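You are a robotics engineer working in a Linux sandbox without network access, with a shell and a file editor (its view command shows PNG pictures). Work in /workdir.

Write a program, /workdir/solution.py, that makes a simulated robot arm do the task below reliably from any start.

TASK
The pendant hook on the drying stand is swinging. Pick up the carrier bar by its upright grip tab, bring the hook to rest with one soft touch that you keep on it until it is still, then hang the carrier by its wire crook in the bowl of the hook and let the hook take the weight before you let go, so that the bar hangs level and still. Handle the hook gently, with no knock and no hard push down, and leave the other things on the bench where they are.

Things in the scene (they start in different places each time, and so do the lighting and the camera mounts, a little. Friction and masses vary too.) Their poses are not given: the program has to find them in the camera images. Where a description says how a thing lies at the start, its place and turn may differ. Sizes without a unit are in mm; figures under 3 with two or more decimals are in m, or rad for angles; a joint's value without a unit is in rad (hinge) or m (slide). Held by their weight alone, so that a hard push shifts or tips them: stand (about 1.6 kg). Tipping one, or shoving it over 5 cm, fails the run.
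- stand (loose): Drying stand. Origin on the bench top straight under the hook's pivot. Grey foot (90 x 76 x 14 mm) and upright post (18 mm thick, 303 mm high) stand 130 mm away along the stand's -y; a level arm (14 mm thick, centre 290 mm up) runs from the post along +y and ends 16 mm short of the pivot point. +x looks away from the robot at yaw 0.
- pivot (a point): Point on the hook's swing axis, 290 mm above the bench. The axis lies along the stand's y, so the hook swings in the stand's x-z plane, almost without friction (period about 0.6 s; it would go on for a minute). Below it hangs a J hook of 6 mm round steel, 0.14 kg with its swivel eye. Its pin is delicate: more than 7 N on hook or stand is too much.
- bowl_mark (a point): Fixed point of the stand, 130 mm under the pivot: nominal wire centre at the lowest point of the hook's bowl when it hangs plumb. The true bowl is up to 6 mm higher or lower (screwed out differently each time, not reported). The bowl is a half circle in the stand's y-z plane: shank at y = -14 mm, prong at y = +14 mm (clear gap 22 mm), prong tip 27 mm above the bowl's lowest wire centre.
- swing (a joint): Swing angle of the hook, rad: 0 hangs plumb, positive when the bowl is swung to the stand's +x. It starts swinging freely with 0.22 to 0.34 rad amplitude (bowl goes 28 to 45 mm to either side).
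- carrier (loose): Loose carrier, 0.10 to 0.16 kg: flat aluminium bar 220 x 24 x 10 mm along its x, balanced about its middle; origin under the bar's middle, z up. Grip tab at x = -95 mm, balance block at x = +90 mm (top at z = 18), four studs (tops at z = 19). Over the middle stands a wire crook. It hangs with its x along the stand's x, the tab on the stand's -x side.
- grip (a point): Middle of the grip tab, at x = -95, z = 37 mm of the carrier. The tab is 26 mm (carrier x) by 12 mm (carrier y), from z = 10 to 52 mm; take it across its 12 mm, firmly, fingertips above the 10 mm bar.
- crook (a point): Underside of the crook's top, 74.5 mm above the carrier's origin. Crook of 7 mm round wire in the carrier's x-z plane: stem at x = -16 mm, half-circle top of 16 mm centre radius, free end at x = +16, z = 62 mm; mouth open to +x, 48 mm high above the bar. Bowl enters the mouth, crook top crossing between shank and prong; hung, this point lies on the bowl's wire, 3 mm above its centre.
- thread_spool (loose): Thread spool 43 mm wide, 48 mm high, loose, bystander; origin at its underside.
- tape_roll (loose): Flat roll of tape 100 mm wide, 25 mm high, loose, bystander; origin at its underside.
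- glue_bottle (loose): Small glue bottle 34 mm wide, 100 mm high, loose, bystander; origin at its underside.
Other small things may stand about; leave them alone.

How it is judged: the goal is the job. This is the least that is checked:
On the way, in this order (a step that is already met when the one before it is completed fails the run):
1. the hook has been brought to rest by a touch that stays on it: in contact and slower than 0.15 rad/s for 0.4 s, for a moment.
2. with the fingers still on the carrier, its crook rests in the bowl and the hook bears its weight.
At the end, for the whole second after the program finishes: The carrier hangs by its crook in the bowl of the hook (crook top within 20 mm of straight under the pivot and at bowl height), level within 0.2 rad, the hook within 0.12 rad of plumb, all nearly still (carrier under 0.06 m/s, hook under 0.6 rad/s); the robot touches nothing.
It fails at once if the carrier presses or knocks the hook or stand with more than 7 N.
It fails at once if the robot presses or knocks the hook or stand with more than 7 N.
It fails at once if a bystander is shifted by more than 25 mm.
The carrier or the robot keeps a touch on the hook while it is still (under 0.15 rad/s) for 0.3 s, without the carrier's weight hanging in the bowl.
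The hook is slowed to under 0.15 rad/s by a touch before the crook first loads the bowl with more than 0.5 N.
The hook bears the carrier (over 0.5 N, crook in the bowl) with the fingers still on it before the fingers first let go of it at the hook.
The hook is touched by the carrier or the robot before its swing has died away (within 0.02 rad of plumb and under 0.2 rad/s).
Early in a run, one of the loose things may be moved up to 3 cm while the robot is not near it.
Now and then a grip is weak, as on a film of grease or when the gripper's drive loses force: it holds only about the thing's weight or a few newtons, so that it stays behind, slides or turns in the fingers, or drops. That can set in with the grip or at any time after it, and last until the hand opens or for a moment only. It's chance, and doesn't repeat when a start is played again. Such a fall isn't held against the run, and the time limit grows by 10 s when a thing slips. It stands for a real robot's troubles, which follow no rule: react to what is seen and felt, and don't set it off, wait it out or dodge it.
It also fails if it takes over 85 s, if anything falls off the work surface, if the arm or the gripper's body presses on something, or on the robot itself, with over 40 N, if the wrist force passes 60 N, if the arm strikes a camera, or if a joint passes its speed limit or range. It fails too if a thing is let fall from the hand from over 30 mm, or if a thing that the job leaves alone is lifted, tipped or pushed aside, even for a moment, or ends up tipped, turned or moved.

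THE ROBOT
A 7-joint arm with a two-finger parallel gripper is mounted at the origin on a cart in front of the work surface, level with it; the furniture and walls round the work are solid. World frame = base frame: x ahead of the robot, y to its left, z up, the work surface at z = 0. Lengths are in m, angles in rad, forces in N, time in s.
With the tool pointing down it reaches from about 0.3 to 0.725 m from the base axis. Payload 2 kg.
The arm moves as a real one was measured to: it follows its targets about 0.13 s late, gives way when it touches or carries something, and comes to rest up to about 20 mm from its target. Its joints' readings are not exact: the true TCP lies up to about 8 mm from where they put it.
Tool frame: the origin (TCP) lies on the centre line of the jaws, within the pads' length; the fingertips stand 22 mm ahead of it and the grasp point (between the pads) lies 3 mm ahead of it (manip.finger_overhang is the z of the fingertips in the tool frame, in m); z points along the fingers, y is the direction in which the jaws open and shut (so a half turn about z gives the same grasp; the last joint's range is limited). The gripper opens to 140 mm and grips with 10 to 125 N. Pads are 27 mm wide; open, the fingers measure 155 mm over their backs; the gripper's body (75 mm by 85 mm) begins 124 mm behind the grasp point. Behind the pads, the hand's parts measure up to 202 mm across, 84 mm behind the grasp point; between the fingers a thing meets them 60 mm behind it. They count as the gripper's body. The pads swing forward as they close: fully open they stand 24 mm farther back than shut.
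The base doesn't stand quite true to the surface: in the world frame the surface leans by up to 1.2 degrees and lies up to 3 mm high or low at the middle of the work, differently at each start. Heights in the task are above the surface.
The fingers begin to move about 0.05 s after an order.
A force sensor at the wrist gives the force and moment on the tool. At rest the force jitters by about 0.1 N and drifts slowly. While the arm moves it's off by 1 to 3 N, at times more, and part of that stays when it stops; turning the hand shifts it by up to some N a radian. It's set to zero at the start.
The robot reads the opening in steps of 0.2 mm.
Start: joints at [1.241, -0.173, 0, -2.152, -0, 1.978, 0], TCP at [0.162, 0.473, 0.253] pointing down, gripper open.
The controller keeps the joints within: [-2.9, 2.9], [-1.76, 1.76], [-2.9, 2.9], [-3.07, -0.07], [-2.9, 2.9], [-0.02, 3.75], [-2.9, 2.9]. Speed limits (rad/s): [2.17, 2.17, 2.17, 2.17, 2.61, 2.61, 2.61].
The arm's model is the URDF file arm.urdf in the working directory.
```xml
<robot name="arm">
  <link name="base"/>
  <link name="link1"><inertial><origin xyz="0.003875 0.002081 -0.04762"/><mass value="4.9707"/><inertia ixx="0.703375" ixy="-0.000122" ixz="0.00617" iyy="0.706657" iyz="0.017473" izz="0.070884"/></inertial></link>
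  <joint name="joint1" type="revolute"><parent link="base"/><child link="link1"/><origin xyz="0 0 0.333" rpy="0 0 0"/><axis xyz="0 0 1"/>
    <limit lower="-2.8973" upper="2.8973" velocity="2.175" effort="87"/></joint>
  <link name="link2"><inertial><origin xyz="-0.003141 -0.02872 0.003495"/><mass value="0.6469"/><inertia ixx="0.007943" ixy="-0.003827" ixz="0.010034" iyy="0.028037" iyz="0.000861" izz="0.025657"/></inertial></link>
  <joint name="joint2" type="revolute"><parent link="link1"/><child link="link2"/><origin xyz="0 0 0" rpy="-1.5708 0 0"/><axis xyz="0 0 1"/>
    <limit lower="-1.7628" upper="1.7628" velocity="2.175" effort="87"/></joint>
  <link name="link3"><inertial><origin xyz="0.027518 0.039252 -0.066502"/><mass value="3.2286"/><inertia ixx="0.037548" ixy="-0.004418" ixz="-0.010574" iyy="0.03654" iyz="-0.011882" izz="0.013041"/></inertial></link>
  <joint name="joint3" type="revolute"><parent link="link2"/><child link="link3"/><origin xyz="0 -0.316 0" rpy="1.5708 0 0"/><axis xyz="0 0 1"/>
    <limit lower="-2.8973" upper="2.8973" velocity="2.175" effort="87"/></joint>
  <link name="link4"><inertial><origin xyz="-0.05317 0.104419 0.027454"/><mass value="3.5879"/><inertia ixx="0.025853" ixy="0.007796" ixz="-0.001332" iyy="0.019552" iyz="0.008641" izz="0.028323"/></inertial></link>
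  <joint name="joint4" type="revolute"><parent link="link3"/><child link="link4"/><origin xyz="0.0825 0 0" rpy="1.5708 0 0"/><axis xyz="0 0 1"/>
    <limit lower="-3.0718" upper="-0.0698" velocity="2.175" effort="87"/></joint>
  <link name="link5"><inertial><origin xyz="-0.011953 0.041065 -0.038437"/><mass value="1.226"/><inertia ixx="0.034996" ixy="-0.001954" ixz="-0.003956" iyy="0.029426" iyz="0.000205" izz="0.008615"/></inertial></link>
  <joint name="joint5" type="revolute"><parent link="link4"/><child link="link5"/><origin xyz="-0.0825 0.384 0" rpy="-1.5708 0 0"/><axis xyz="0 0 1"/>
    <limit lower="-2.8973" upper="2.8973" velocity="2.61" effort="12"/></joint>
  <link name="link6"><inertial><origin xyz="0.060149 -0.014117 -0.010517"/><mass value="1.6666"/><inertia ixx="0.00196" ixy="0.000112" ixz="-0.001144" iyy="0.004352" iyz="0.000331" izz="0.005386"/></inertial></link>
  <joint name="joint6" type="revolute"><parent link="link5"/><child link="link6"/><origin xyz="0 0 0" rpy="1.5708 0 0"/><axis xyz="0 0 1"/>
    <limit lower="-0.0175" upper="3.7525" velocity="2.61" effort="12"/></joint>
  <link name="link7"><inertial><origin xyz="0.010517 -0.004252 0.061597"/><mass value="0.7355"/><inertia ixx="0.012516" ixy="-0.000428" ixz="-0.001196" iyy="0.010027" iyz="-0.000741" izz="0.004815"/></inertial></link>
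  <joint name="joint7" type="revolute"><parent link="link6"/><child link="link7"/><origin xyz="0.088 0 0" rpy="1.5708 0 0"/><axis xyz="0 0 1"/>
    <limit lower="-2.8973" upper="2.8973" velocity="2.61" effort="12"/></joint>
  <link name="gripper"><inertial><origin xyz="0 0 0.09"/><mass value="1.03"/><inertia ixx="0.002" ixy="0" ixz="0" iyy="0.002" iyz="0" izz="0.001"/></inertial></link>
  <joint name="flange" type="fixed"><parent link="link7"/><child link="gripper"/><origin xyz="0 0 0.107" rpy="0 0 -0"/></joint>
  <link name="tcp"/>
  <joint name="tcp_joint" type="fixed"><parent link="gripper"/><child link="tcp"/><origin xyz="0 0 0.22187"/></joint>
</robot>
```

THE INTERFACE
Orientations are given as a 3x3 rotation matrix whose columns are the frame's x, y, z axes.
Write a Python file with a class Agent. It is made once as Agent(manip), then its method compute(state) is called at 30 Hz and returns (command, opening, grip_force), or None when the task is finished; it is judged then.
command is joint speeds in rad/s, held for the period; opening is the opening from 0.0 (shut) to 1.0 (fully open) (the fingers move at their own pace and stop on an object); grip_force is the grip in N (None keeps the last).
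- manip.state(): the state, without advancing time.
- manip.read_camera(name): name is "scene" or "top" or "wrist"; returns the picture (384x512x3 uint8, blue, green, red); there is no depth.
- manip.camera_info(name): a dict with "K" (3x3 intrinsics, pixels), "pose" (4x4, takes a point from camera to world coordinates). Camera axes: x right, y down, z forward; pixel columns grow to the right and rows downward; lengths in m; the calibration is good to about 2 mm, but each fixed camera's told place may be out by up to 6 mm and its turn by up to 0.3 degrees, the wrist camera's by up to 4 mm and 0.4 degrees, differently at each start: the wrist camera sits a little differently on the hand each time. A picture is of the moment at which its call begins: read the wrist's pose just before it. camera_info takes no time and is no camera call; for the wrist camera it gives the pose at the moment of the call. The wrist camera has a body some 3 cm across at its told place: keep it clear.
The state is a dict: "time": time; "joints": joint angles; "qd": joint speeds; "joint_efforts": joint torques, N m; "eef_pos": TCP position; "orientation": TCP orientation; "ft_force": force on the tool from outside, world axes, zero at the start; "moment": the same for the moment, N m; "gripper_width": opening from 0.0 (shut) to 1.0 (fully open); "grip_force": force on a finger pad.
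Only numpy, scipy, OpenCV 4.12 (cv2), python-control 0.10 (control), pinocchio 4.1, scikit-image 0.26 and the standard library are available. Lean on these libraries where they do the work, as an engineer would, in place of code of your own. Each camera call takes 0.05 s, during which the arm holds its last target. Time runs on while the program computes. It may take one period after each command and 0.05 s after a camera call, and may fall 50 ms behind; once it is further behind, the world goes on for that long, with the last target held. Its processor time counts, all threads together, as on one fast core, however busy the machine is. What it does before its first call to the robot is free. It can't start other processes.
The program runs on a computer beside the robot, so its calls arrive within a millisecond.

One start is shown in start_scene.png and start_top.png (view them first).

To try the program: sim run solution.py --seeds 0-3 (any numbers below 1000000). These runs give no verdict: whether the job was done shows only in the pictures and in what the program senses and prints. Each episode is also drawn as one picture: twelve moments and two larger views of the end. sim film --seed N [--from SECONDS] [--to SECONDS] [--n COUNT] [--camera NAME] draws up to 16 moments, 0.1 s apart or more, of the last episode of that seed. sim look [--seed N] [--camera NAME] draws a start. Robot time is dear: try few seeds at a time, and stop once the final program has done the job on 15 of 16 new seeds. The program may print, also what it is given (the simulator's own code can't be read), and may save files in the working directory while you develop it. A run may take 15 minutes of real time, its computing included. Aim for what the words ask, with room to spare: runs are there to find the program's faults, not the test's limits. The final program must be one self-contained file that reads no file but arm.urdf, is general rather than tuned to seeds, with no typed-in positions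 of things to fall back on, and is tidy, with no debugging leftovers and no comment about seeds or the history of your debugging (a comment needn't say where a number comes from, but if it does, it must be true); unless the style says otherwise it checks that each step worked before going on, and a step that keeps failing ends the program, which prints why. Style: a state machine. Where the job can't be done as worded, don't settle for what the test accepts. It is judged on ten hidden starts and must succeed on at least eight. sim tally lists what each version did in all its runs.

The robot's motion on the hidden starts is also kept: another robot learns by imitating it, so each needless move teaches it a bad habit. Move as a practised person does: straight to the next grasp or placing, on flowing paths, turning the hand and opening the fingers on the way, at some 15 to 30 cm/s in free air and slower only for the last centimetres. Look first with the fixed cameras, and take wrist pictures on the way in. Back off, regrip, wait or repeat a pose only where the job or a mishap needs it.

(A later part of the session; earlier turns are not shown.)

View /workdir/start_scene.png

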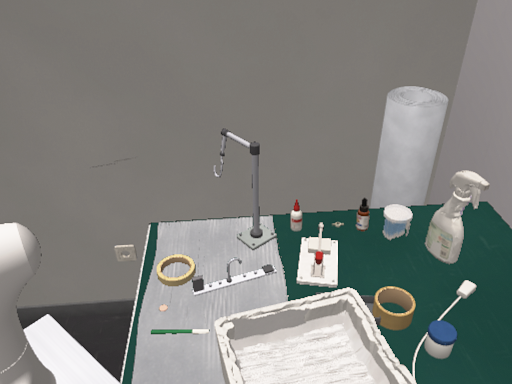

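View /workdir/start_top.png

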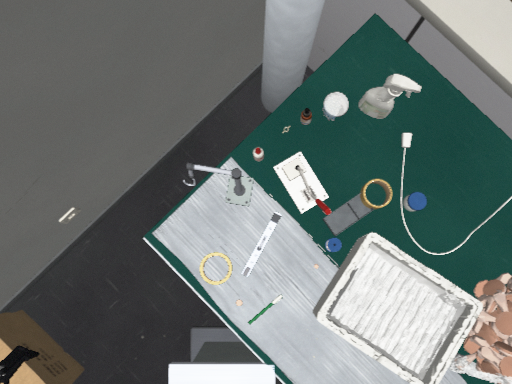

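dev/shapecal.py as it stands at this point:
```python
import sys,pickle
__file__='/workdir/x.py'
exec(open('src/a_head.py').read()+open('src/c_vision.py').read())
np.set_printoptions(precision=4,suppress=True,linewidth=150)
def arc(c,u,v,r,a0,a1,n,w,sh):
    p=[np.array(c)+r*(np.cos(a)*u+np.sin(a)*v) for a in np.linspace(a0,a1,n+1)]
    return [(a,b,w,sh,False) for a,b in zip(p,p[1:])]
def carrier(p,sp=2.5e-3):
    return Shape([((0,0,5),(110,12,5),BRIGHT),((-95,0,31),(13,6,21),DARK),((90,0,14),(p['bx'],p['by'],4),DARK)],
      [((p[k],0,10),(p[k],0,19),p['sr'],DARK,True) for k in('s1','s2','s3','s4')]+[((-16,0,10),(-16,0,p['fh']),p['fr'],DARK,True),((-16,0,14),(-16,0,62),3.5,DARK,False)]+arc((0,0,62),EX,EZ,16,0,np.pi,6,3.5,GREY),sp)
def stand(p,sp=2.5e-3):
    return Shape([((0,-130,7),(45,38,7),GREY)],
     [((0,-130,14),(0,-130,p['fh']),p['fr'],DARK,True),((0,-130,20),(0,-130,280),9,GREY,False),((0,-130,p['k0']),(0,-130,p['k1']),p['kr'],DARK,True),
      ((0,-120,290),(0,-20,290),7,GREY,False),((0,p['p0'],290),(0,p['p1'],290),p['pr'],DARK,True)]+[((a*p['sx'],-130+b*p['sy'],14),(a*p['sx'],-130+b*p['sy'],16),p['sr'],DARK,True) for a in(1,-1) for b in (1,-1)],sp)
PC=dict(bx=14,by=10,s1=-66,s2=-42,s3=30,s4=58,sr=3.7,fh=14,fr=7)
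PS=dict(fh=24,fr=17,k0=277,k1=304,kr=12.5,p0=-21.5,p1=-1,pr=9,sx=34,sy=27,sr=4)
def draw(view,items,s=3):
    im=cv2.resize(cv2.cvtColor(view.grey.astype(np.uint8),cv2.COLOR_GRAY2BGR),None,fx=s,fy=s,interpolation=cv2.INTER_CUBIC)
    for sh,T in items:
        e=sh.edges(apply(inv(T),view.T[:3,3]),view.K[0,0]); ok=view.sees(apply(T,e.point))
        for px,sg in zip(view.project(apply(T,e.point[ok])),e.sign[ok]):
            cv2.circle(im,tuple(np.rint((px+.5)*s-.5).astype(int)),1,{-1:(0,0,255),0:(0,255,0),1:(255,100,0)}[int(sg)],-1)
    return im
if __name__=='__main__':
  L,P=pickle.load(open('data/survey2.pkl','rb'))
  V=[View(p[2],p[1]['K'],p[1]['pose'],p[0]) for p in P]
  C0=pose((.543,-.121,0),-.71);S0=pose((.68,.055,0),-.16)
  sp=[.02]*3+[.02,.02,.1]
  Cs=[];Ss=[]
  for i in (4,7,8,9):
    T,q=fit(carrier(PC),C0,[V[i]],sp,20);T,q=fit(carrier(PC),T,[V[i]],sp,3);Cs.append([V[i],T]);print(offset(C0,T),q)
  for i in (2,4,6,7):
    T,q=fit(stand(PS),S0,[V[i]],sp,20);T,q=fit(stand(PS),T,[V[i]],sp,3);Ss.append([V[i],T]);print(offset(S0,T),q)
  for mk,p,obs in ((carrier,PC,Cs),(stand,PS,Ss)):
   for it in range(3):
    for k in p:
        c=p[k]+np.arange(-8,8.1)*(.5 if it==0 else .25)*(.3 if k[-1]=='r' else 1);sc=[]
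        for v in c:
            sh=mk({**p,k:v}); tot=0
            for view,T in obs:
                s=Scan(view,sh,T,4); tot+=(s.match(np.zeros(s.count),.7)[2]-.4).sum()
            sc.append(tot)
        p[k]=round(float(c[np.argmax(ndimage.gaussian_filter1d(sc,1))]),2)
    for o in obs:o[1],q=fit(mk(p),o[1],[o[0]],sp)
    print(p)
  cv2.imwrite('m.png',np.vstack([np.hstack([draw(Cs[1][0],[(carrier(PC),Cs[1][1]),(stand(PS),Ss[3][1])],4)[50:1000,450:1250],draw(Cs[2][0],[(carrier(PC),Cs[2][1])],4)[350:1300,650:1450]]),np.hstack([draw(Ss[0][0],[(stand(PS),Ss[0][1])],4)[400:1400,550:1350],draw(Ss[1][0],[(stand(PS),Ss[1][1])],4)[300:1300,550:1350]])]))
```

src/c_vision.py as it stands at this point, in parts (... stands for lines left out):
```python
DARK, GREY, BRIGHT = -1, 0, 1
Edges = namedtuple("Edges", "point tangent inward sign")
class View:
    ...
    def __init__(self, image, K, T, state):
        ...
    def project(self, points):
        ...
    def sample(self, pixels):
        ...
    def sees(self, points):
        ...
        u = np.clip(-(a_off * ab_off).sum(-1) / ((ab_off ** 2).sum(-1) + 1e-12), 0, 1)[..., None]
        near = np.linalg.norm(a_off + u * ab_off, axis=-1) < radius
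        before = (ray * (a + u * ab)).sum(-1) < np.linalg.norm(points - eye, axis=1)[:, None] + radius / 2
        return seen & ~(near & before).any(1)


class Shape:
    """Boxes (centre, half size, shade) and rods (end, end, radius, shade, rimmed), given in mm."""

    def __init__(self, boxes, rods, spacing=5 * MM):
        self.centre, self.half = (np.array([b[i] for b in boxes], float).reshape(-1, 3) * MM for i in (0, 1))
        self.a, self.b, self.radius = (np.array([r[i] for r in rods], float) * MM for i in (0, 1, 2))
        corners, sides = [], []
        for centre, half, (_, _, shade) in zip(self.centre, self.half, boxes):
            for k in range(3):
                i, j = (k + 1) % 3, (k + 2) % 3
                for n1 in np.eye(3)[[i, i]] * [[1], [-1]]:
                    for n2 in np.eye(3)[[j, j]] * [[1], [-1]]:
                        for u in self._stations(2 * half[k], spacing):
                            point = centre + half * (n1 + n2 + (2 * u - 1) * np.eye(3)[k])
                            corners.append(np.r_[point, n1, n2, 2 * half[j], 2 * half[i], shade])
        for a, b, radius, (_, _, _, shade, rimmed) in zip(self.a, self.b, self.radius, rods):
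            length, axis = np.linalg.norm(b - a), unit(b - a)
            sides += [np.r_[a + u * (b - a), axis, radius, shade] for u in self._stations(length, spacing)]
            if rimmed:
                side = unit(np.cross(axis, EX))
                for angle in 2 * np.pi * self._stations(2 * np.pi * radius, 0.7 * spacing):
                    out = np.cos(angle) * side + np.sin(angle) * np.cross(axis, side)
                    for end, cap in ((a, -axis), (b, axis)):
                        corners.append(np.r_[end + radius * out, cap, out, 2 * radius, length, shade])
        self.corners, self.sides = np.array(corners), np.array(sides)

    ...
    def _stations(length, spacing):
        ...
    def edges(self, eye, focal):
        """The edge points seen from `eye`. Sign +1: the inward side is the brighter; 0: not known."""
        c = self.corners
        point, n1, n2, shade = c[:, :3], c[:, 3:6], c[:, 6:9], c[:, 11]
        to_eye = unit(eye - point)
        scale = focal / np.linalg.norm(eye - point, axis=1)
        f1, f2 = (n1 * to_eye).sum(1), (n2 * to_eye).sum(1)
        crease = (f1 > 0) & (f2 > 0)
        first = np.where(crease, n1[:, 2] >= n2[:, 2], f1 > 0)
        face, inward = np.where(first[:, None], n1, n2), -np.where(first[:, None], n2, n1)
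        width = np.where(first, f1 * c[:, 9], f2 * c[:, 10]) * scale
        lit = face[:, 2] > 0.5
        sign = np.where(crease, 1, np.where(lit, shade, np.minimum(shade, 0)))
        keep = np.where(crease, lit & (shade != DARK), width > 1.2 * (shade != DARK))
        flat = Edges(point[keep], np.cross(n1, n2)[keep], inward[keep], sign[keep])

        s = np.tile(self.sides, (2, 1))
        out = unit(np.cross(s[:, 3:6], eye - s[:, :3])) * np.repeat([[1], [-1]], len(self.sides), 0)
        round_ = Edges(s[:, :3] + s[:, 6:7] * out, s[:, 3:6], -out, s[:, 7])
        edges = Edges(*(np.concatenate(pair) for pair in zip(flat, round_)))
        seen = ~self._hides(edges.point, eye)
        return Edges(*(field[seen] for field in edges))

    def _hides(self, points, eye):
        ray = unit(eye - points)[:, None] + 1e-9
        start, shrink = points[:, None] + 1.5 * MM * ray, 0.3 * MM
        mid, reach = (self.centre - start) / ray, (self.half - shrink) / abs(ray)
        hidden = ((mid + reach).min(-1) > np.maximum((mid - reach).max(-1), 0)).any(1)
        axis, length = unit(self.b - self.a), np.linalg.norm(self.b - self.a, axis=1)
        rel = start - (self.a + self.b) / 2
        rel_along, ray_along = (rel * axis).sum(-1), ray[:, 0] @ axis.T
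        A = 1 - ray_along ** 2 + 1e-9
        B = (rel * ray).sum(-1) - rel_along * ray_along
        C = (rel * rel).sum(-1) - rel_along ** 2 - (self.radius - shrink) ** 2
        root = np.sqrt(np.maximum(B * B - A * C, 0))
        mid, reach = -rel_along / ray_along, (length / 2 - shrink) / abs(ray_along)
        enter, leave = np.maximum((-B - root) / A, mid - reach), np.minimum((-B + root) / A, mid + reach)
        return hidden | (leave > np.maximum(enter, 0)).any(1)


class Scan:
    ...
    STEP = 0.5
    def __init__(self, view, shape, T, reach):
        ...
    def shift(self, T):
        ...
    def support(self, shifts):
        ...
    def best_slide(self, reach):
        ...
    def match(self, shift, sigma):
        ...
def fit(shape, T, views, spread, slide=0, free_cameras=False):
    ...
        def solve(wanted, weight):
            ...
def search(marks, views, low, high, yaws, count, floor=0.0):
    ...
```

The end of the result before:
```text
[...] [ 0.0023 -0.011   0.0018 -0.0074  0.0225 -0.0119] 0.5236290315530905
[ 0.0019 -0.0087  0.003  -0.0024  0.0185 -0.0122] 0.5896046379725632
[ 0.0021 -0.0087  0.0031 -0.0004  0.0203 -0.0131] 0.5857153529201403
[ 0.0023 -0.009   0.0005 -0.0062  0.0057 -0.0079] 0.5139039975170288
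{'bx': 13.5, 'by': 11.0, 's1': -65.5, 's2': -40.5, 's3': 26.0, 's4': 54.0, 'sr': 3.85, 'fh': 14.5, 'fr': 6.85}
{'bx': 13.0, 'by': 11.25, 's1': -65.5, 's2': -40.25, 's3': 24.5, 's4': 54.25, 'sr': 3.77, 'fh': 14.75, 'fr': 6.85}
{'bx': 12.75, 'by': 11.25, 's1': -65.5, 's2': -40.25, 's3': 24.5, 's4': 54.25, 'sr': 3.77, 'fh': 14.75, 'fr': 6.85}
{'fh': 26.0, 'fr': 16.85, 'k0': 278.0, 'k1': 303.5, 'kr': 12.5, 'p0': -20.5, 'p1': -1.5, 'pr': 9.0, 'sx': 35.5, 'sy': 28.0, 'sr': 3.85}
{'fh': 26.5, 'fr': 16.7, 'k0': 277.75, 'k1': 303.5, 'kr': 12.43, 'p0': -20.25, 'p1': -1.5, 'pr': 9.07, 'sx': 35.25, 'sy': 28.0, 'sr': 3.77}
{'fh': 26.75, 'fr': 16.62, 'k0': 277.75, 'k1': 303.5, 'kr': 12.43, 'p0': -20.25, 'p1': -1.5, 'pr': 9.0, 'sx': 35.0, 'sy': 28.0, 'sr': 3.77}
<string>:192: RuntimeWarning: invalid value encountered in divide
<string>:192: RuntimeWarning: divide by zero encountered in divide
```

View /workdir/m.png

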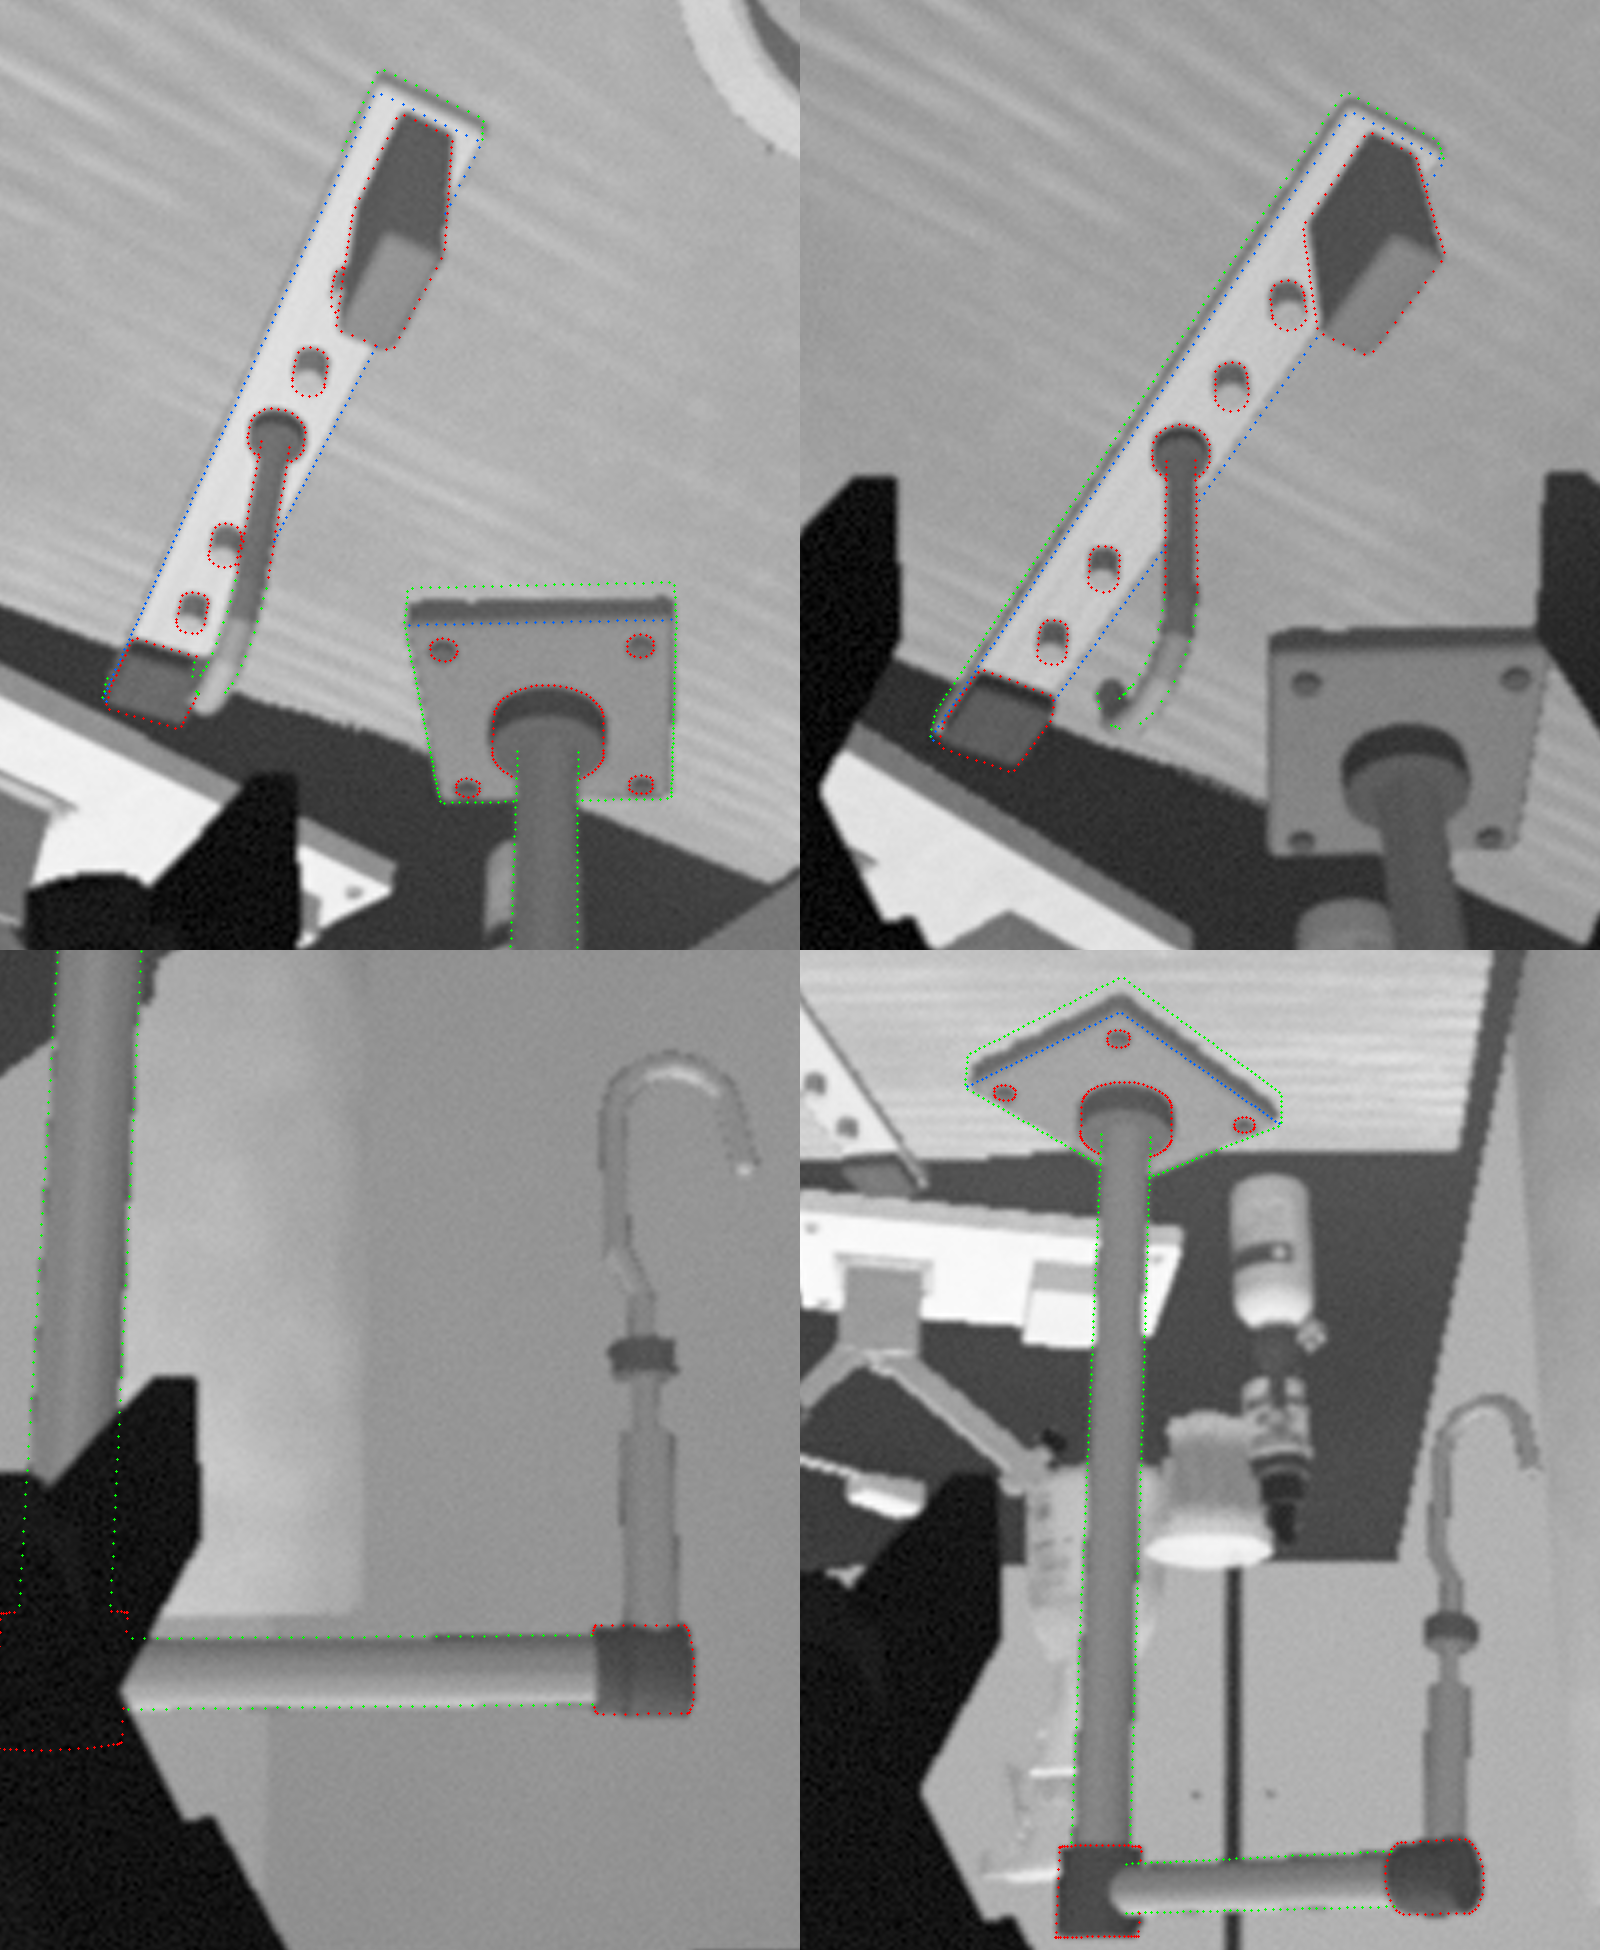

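```bash
cd /workdir; python3 - <<'E'
import re
s=open('src/c_vision.py').read()
s=s.replace('''    """Boxes (centre, half size, shade) and rods (end, end, radius, shade, rimmed), given in mm."""

    def __init__(self, boxes, rods, spacing=5 * MM):''','''    """Boxes (centre, half size, shade) and rods (end, end, radius, shade, number of rims), given in mm.

    Edges under `lowest` are left out: where a thing stands on the bench they do not show.
    """

    def __init__(self, boxes, rods, spacing=5 * MM, lowest=-np.inf):''')
s=s.replace("shade, rimmed) in zip","shade, rims) in zip").replace("if rimmed:","if rims:").replace("for end, cap in ((a, -axis), (b, axis)):","for end, cap in ((a, -axis), (b, axis))[:rims]:")
s=s.replace("self.corners, self.sides = np.array(corners), np.array(sides)","self.corners, self.sides = np.array([c for c in corners if c[2] > lowest]), np.array(sides)")
s=s.replace("keep = np.where(crease, lit & (shade != DARK), width > 1.2 * (shade != DARK))","""flank = np.where(first, f2 * c[:, 10], f1 * c[:, 9]) * scale
        keep = np.where(crease, lit & ((shade != DARK) | (flank > 5)), width > 1.2 * (shade != DARK))""")
s=s.replace("rel_along, ray_along = (rel * axis).sum(-1), ray[:, 0] @ axis.T","rel_along, ray_along = (rel * axis).sum(-1), ray[:, 0] @ axis.T + 1e-9")
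s=s.replace("A = 1 - ray_along ** 2 + 1e-9","A = 1 - ray_along ** 2 + 1e-6")
open('src/c_vision.py','w').write(s)
s=open('dev/shapecal.py').read()
s=s.replace("p['sr'],DARK,True) for k","p['sr'],DARK,1) for k").replace("True","2").replace("3.5,GREY),sp)","3.5,GREY),sp,.006)").replace("for b in (1,-1)],sp)","for b in (1,-1)],sp,.008)")
s=s.replace("(p['bx'],p['by'],4)","(p['bx'],p['by'],4)").replace("(90,0,14)","(p['bc'],0,14)").replace("PC=dict(bx=14,by=10,s1=-66,s2=-42,s3=30,s4=58","PC=dict(bc=90,bx=13,by=11,s1=-65,s2=-40,s3=25,s4=55")
s=s.replace("  for mk,p,obs in","""  l,pics=pickle.load(open('data/survey.pkl','rb'))
  for p in pics:
    if p[1]=='wrist' and p[0] in 'cd':
      v=View(p[4],p[3]['K'],p[3]['pose'],p[2]);T,q=fit(carrier(PC),pose((.525,-.072,0),-.14),[v],sp,20);T,q=fit(carrier(PC),T,[v],sp,3);Cs.append([v,T]);print(T[:3,3],q)
  for mk,p,obs in""").replace("draw(Ss[0][0],[(stand(PS),Ss[0][1])],4)[400:1400,550:1350]","draw(Cs[4][0],[(carrier(PC),Cs[4][1])],4)[400:1400,550:1350]").replace("draw(Ss[1][0],[(stand(PS),Ss[1][1])],4)[300:1300,550:1350]","draw(Cs[5][0],[(carrier(PC),Cs[5][1])],4)[500:1500,550:1350]")
open('dev/shapecal.py','w').write(s)
E
python3 dev/shapecal.py
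```

View /workdir/m.png

```text
[ 0.0165 -0.0073  0.0016  0.0004 -0.0046  0.0247] 0.6292861101692562
[ 0.0204 -0.0033 -0.0054 -0.0145 -0.0277  0.0121] 0.5973920815350576
[ 0.0158 -0.0029 -0.0009 -0.0095 -0.0187  0.0074] 0.562971042297986
[ 0.0135 -0.004   0.0016 -0.0183 -0.0126  0.0068] 0.5340277872436171
[ 0.0023 -0.011   0.0018 -0.0075  0.0226 -0.0117] 0.5226982040960154
[ 0.002  -0.0088  0.003  -0.002   0.0187 -0.0117] 0.6419569259786951
[ 0.0022 -0.0089  0.0032 -0.0001  0.0205 -0.0125] 0.6410451428978698
[ 0.0016 -0.0089  0.0012 -0.0056  0.0078 -0.0075] 0.54797831914734
[ 0.5336 -0.0789 -0.0032] 0.6510946656557967
[ 0.5333 -0.0782 -0.004 ] 0.6212626388156788
{'bc': 90.5, 'bx': 12.5, 'by': 11.5, 's1': -65.5, 's2': -40.0, 's3': 25.0, 's4': 54.5, 'sr': 3.85, 'fh': 15.0, 'fr': 6.7}
{'bc': 90.5, 'bx': 12.25, 'by': 11.25, 's1': -65.25, 's2': -40.0, 's3': 25.0, 's4': 55.0, 'sr': 3.93, 'fh': 16.75, 'fr': 6.55}
{'bc': 90.5, 'bx': 12.0, 'by': 11.25, 's1': -65.25, 's2': -40.0, 's3': 25.25, 's4': 55.5, 'sr': 3.93, 'fh': 16.75, 'fr': 6.47}
{'fh': 25.5, 'fr': 17.0, 'k0': 278.0, 'k1': 303.5, 'kr': 12.5, 'p0': -20.0, 'p1': -1.5, 'pr': 9.15, 'sx': 35.5, 'sy': 28.0, 'sr': 3.85}
{'fh': 25.75, 'fr': 17.07, 'k0': 277.75, 'k1': 303.5, 'kr': 12.43, 'p0': -20.25, 'p1': -1.5, 'pr': 9.08, 'sx': 35.25, 'sy': 28.25, 'sr': 3.77}
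{'fh': 25.75, 'fr': 17.0, 'k0': 277.75, 'k1': 303.5, 'kr': 12.43, 'p0': -20.25, 'p1': -1.5, 'pr': 9.08, 'sx': 35.25, 'sy': 28.25, 'sr': 3.77}
```

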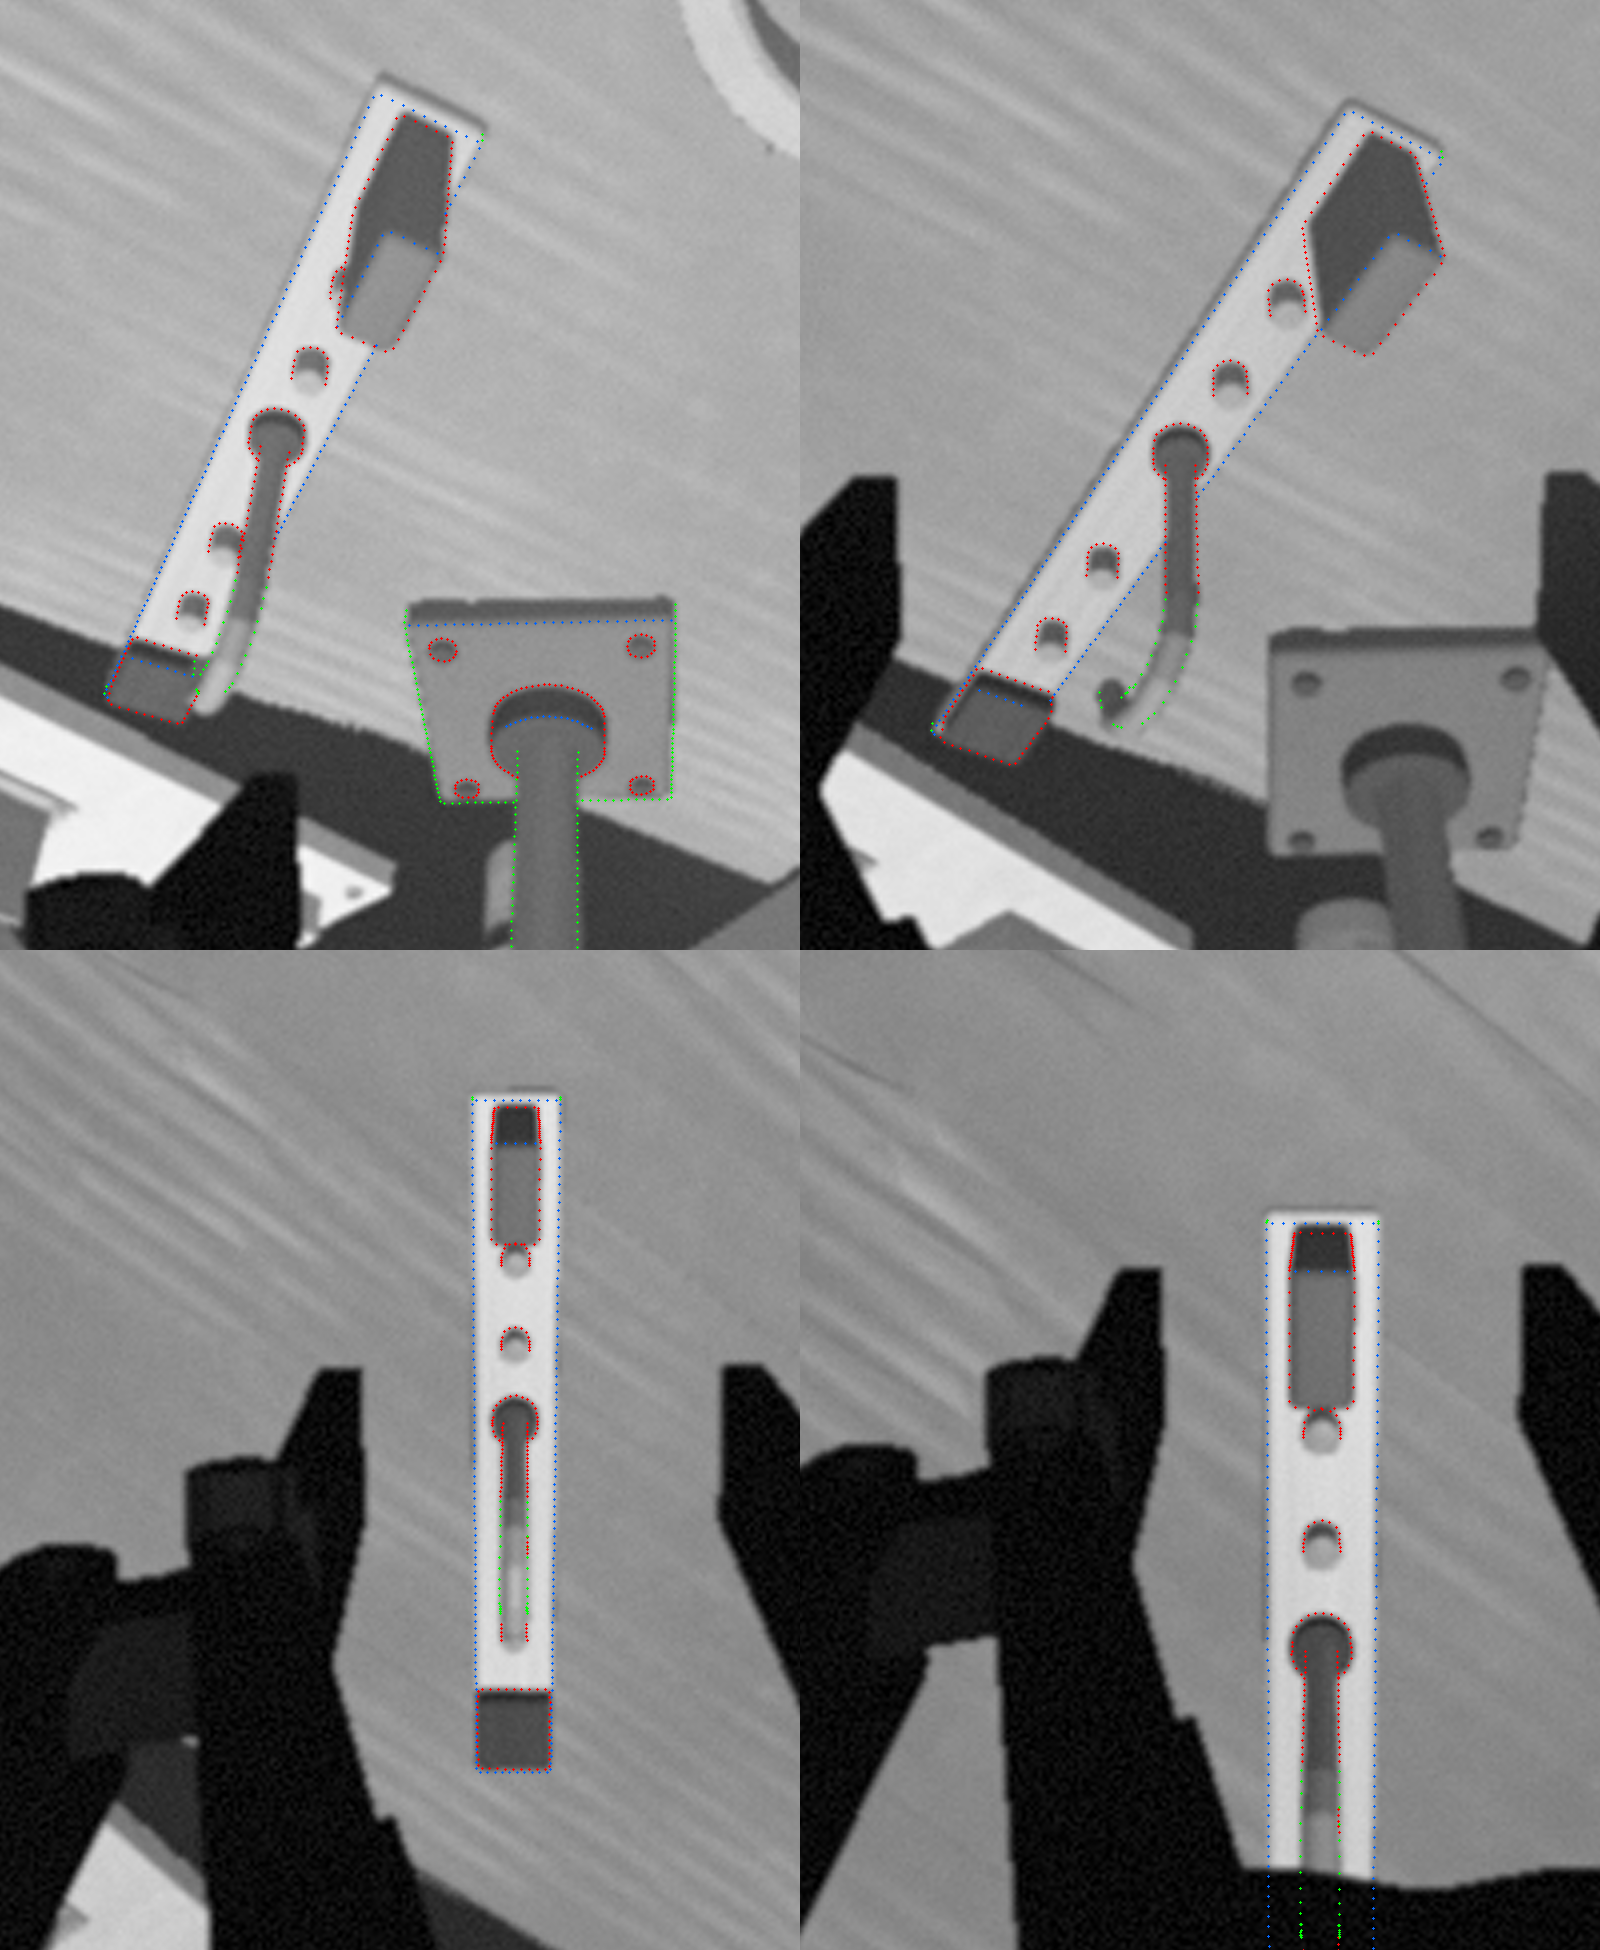

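```bash
cd /workdir; cat > src/d_parts.py <<'E'

# ---------------------------------------------------------------- the parts
# Sizes that the task does not give (knobs, collar, studs, screws) are measured in wrist close-ups.

PIVOT_Z, HOOK_LENGTH = 290 * MM, 130 * MM
TAB = np.array([-95, 0, 37]) * MM
CROOK_Z = 74.5 * MM
STEM_GAP = 9.5 * MM  # carrier origin to the centre of a bowl that leans on the stem


def bend(centre, u, v, radius, wire, pieces=6):
    """Rods along a half circle from +u over +v."""
    points = [np.array(centre) + radius * (np.cos(a) * u + np.sin(a) * v) for a in np.linspace(0, np.pi, pieces + 1)]
    return [(a, b, wire, GREY, 0) for a, b in zip(points, points[1:])]


def carrier_shape(lowest):
    boxes = [((0, 0, 5), (110, 12, 5), BRIGHT), ((-95, 0, 31), (13, 6, 21), DARK), ((90, 0, 14), (12.5, 11, 4), DARK)]
    studs = [((x, 0, 10), (x, 0, 19), 4, DARK, 1) for x in (-65, -40, 25, 55)]
    stem = [((-16, 0, 10), (-16, 0, 16), 6.5, DARK, 2), ((-16, 0, 16), (-16, 0, 62), 3.5, DARK, 0)]
    return Shape(boxes, studs + stem + bend((0, 0, 62), EX, EZ, 16, 3.5), lowest=lowest)


CARRIER_RESTING, CARRIER = carrier_shape(6 * MM), carrier_shape(-np.inf)
CARRIER_MARKS = ([(-95, 0, 30, 22, DARK), (90, 0, 14, 22, 2 * DARK), (-16, 0, 14, 12, DARK)]
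                 + [(x, 0, 10, 22, 0.6 * BRIGHT) for x in (-55, -32, 10, 40, 66)])

STAND = Shape(
    [((0, -130, 7), (45, 38, 7), GREY)],
    [((0, -130, 14), (0, -130, 26), 17, DARK, 2), ((0, -130, 26), (0, -130, 278), 9, GREY, 0),
     ((0, -130, 278), (0, -130, 303.5), 12.5, DARK, 2), ((0, -118, 290), (0, -20, 290), 7, GREY, 0),
     ((0, -20, 290), (0, -1.5, 290), 9, DARK, 2)]
    + [((x, y, 14), (x, y, 16), 3.8, DARK, 2) for x in (-35, 35) for y in (-158, -102)], lowest=8 * MM)
STAND_MARKS = [(0, -130, 292, 26, 2 * DARK), (0, -130, 22, 32, 2 * DARK), (0, -11, 290, 20, DARK),
               (0, -45, 290, 14, 0.5 * BRIGHT), (0, -85, 290, 14, 0.5 * BRIGHT)]

# The screwed part of the hook, from the pivot, at its nominal length.
HOOK = Shape([], [((0, -9, -60), (0, -9, -68), 7, DARK, 2), ((0, -9, -68), (0, -9, -78), 3, GREY, 0),
                  ((0, -14, -88), (0, -14, -116), 3, GREY, 0), ((0, 14, -116), (0, 16.5, -103), 3, GREY, 0)]
             + bend((0, 0, -116), EY, -EZ, 14, 3), spacing=2.5 * MM)


def hook_scores(view, stand, angles, drops):
    """Edge evidence for the hook at each swing angle (rows) and extra length (columns)."""
    hub = stand @ pose(PIVOT_Z * EZ)
    edges = HOOK.edges(apply(inv(hub), view.T[:3, 3]), view.K[0, 0])
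    turn = hub[:3, :3] @ Rotation.from_rotvec(-np.outer(angles, EY)).as_matrix()
    points = edges.point - drops[:, None, None] * EZ
    pixels = view.project(np.einsum("aij,dnj->adni", turn, points) + hub[:3, 3])
    base = view.project(apply(hub, edges.point))
    along = unit(view.project(apply(hub, edges.point + MM * edges.tangent)) - base)
    inward = view.project(apply(hub, edges.point + MM * edges.inward)) - base
    inward = 0.6 * unit(inward - (inward * along).sum(1, keepdims=True) * along)
    flat = pixels.reshape(-1, len(base), 2)
    step = view.sample(flat + inward) - view.sample(flat - inward)
    step = np.where(edges.sign == 0, 0.5 * abs(step), step * edges.sign)
    return np.tanh(step / 30).mean(1).reshape(len(angles), len(drops))


def peak(xs, ys):
    """Where ys, sampled evenly at xs, is highest."""
    i = int(np.clip(np.argmax(ys), 1, len(ys) - 2))
    low, mid, high = ys[i - 1:i + 2]
    return xs[i] + (xs[1] - xs[0]) * np.clip((high - low) / max(4 * mid - 2 * (low + high), 1e-9), -1, 1)

E
cat > dev/t2.py <<'E'
import sys,pickle,time
sys.path.insert(0,'dev')
from shapecal import *
exec(open('src/d_parts.py').read())
import matplotlib.pyplot as plt
ims=[];f,ax=plt.subplots(3,4,figsize=(18,12))
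for s in range(12):
    fr=pickle.load(open(f'data/s{s}.pkl','rb'))
    V=[View(f[3],f[2]['K'],f[2]['pose'],{'time':f[1]}) for f in fr];v=V[:2]
    Y=np.arange(-np.pi,np.pi,.07);t0=time.process_time()
    cs=search(STAND_MARKS,v,(.25,-.45),(.85,.45),Y,4);t1=time.process_time()
    r=[]
    for c in cs:
        w=[View(f[3],f[2]['K'],f[2]['pose'],0) for f in fr[:2]]
        r.append(fit(STAND,c,w,[.01,.01,.004,.01,.01,.1],5,True)+(w,))
    t2=time.process_time()
    S,q,w=max(r,key=lambda x:x[1]);S,q2=fit(STAND,S,w,[.01,.01,.004,.01,.01,.1],0,True)
    for i,x in enumerate(V):x.T=w[i%2].T
    cs=search(CARRIER_MARKS,v,(.25,-.45),(.85,.45),Y,5,S[2,3])
    rc=[fit(CARRIER_RESTING,c,v,[.01,.01,.005,.01,.01,.1],3) for c in cs];C,q=max(rc,key=lambda x:x[1])
    print(s,S[:3,3],S[:2,2],round(yaw_of(S),2),np.round([x[1] for x in r],2),round(q2,2),'|',C[:3,3],round(yaw_of(C),2),np.round([x[1] for x in rc],2),'tab',apply(inv(S)@C,TAB)[:2]*1e3,round(t1-t0,3),round(t2-t1,3))
    an=np.arange(-.42,.421,.02);dr=np.arange(-12,12.1,1.5)*MM;t0=time.process_time()
    H=[hook_scores(x,S,an,dr) for x in V[::2]];d=peak(dr,sum(h.max(0) for h in H))
    th=[peak(an,hook_scores(x,S,an,np.array([d]))[:,0]) for x in V[::2]];t=np.array([x.state['time'] for x in V[::2]])
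    A=np.c_[np.cos(10.5*t),np.sin(10.5*t),t*0+1];x=np.linalg.lstsq(A,th,rcond=None)[0]
    print('    drop',round(d*1e3,1),np.round(th,2),np.hypot(*x[:2]).round(3),x[2].round(3),(A@x-th).std().round(3),round(time.process_time()-t0,3))
    for h in H:ax.flat[s].plot(dr*1e3,h.max(0))
    it=[(STAND,S),(CARRIER_RESTING,C),(HOOK,S@pose(PIVOT_Z*EZ,pitch=-th[0])@pose(-d*EZ))]
    ims.append(np.hstack([draw(v[0],it,4)[4*100:4*310,4*130:4*310],draw(v[1],it,4)[4*110:4*320,4*130:4*310]]))
cv2.imwrite('m.png',np.vstack([ims[5],ims[11]]));plt.savefig('p.png')
E
python3 dev/t2.py
```

View /workdir/m.png

```text
0 [0.5557 0.1798 0.0061] [ 0.0037 -0.0137] -0.06 [0.63 0.44 0.13 0.19] 0.67 | [ 0.5193 -0.0775  0.0037] -0.15 [0.16 0.16 0.17 0.74 0.13] tab [-116.0998 -250.6254] 0.067 0.067
    drop -8.5 [-0.19  0.21  0.24 -0.14 -0.32  0.  ] 0.312 -0.012 0.006 0.071
1 [ 0.6756  0.0576 -0.0024] [ 0.0136 -0.0001] -0.17 [0.18 0.16 0.15 0.63] 0.71 | [ 0.7488 -0.1381 -0.0123] -1.75 [0.15 0.15 0.15 0.19 0.19] tab [105.0207 -85.662 ] 0.048 0.062
    drop 1.4 [-0.22  0.04  0.21  0.04 -0.22 -0.17] 0.231 -0.009 0.019 0.057
2 [ 0.5769  0.15   -0.0005] [-0.004  -0.0164] 0.05 [0.71 0.13 0.38 0.12] 0.71 | [ 0.5049 -0.1822 -0.0055] -0.57 [0.17 0.17 0.15 0.15 0.72] tab [-165.4391 -273.1703] 0.047 0.049
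    drop -5.6 [-0.18  0.16  0.23 -0.07 -0.26 -0.03] 0.264 -0.001 0.007 0.058
3 [ 0.634   0.0209 -0.0048] [-0.0197 -0.0044] -0.06 [0.75 0.15 0.2  0.17] 0.75 | [ 0.6853 -0.2703 -0.0217] 0.07 [0.17 0.14 0.2  0.13 0.15] tab [ -25.9077 -299.7712] 0.037 0.047
    drop -0.9 [-0.19  0.07  0.2  -0.   -0.23 -0.12] 0.218 -0.011 0.013 0.059
4 [0.6341 0.1339 0.0014] [0.0113 0.0044] -0.06 [0.19 0.71 0.2  0.21] 0.71 | [ 0.6905 -0.262  -0.0014] 0.09 [0.17 0.16 0.17 0.15 0.16] tab [ -16.1802 -405.7664] 0.037 0.05
    drop -7.5 [-0.14  0.14  0.18 -0.1  -0.23 -0.01] 0.226 -0.013 0.005 0.061
5 [0.584  0.1916 0.0012] [ 0.0017 -0.0151] 0.14 [0.21 0.72 0.58 0.35] 0.71 | [ 0.6811 -0.2725 -0.0178] 0.09 [0.17 0.16 0.18 0.19 0.14] tab [ -65.0922 -467.6561] 0.047 0.048
    drop -8.9 [-0.2   0.21  0.23 -0.16 -0.32  0.01] 0.314 -0.022 0.002 0.059
6 [0.663  0.0116 0.0041] [ 0.0101 -0.0029] -0.19 [0.2  0.69 0.45 0.16] 0.68 | [ 0.6847 -0.269  -0.0131] 0.09 [0.16 0.15 0.18 0.14 0.12] tab [ -16.1912 -297.8893] 0.038 0.046
    drop 1.5 [-0.29  0.05  0.3   0.07 -0.27 -0.23] 0.31 -0.005 0.026 0.059
7 [0.6253 0.0837 0.0019] [-0.0094 -0.0148] -0.16 [0.67 0.18 0.18 0.48] 0.67 | [ 0.6797 -0.2687  0.0014] 0.1 [0.16 0.15 0.17 0.17 0.14] tab [  17.8421 -363.4739] 0.038 0.049
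    drop 1.2 [-0.26  0.06  0.26  0.06 -0.25 -0.2 ] 0.277 -0.002 0.023 0.058
8 [ 0.5592  0.1152 -0.0014] [0.0052 0.0031] 0.08 [0.64 0.2  0.19 0.43] 0.64 | [ 0.4888 -0.1597  0.0002] -0.91 [0.16 0.18 0.16 0.18 0.74] tab [-144.941 -188.78 ] 0.038 0.05
    drop -5.2 [-0.24  0.15  0.28 -0.06 -0.32 -0.1 ] 0.31 -0.014 0.015 0.06
9 [0.5471 0.1948 0.0007] [0.0148 0.0072] 0.08 [0.53 0.7  0.15 0.39] 0.7 | [ 0.7395 -0.2376 -0.0149] -2.14 [0.17 0.21 0.16 0.16 0.13] tab [ 212.9451 -372.0107] 0.039 0.05
    drop -9.1 [-0.2   0.22  0.25 -0.13 -0.33  0.02] 0.323 -0.008 0.007 0.058
10 [ 0.6164 -0.1649  0.0017] [ 0.0087 -0.0061] 2.87 [0.16 0.41 0.54 0.48] 0.55 | [ 0.7498 -0.1424 -0.0084] -1.76 [0.17 0.13 0.17 0.17 0.2 ] tab [-114.4607 -152.2584] 0.042 0.051
    drop 7.1 [-0.22 -0.22 -0.22 -0.22 -0.22 -0.22] 0.0 -0.22 0.0 0.059
11 [ 0.4835  0.026  -0.0045] [-0.0098  0.0042] -0.23 [0.76 0.13 0.12 0.29] 0.76 | [ 0.6253 -0.0614 -0.004 ] -0.73 [0.18 0.18 0.68 0.16 0.14] tab [74.6306 -7.5333] 0.039 0.046
    drop -9.9 [-0.12  0.17  0.15 -0.12 -0.19  0.04] 0.211 -0.005 0.008 0.058
```

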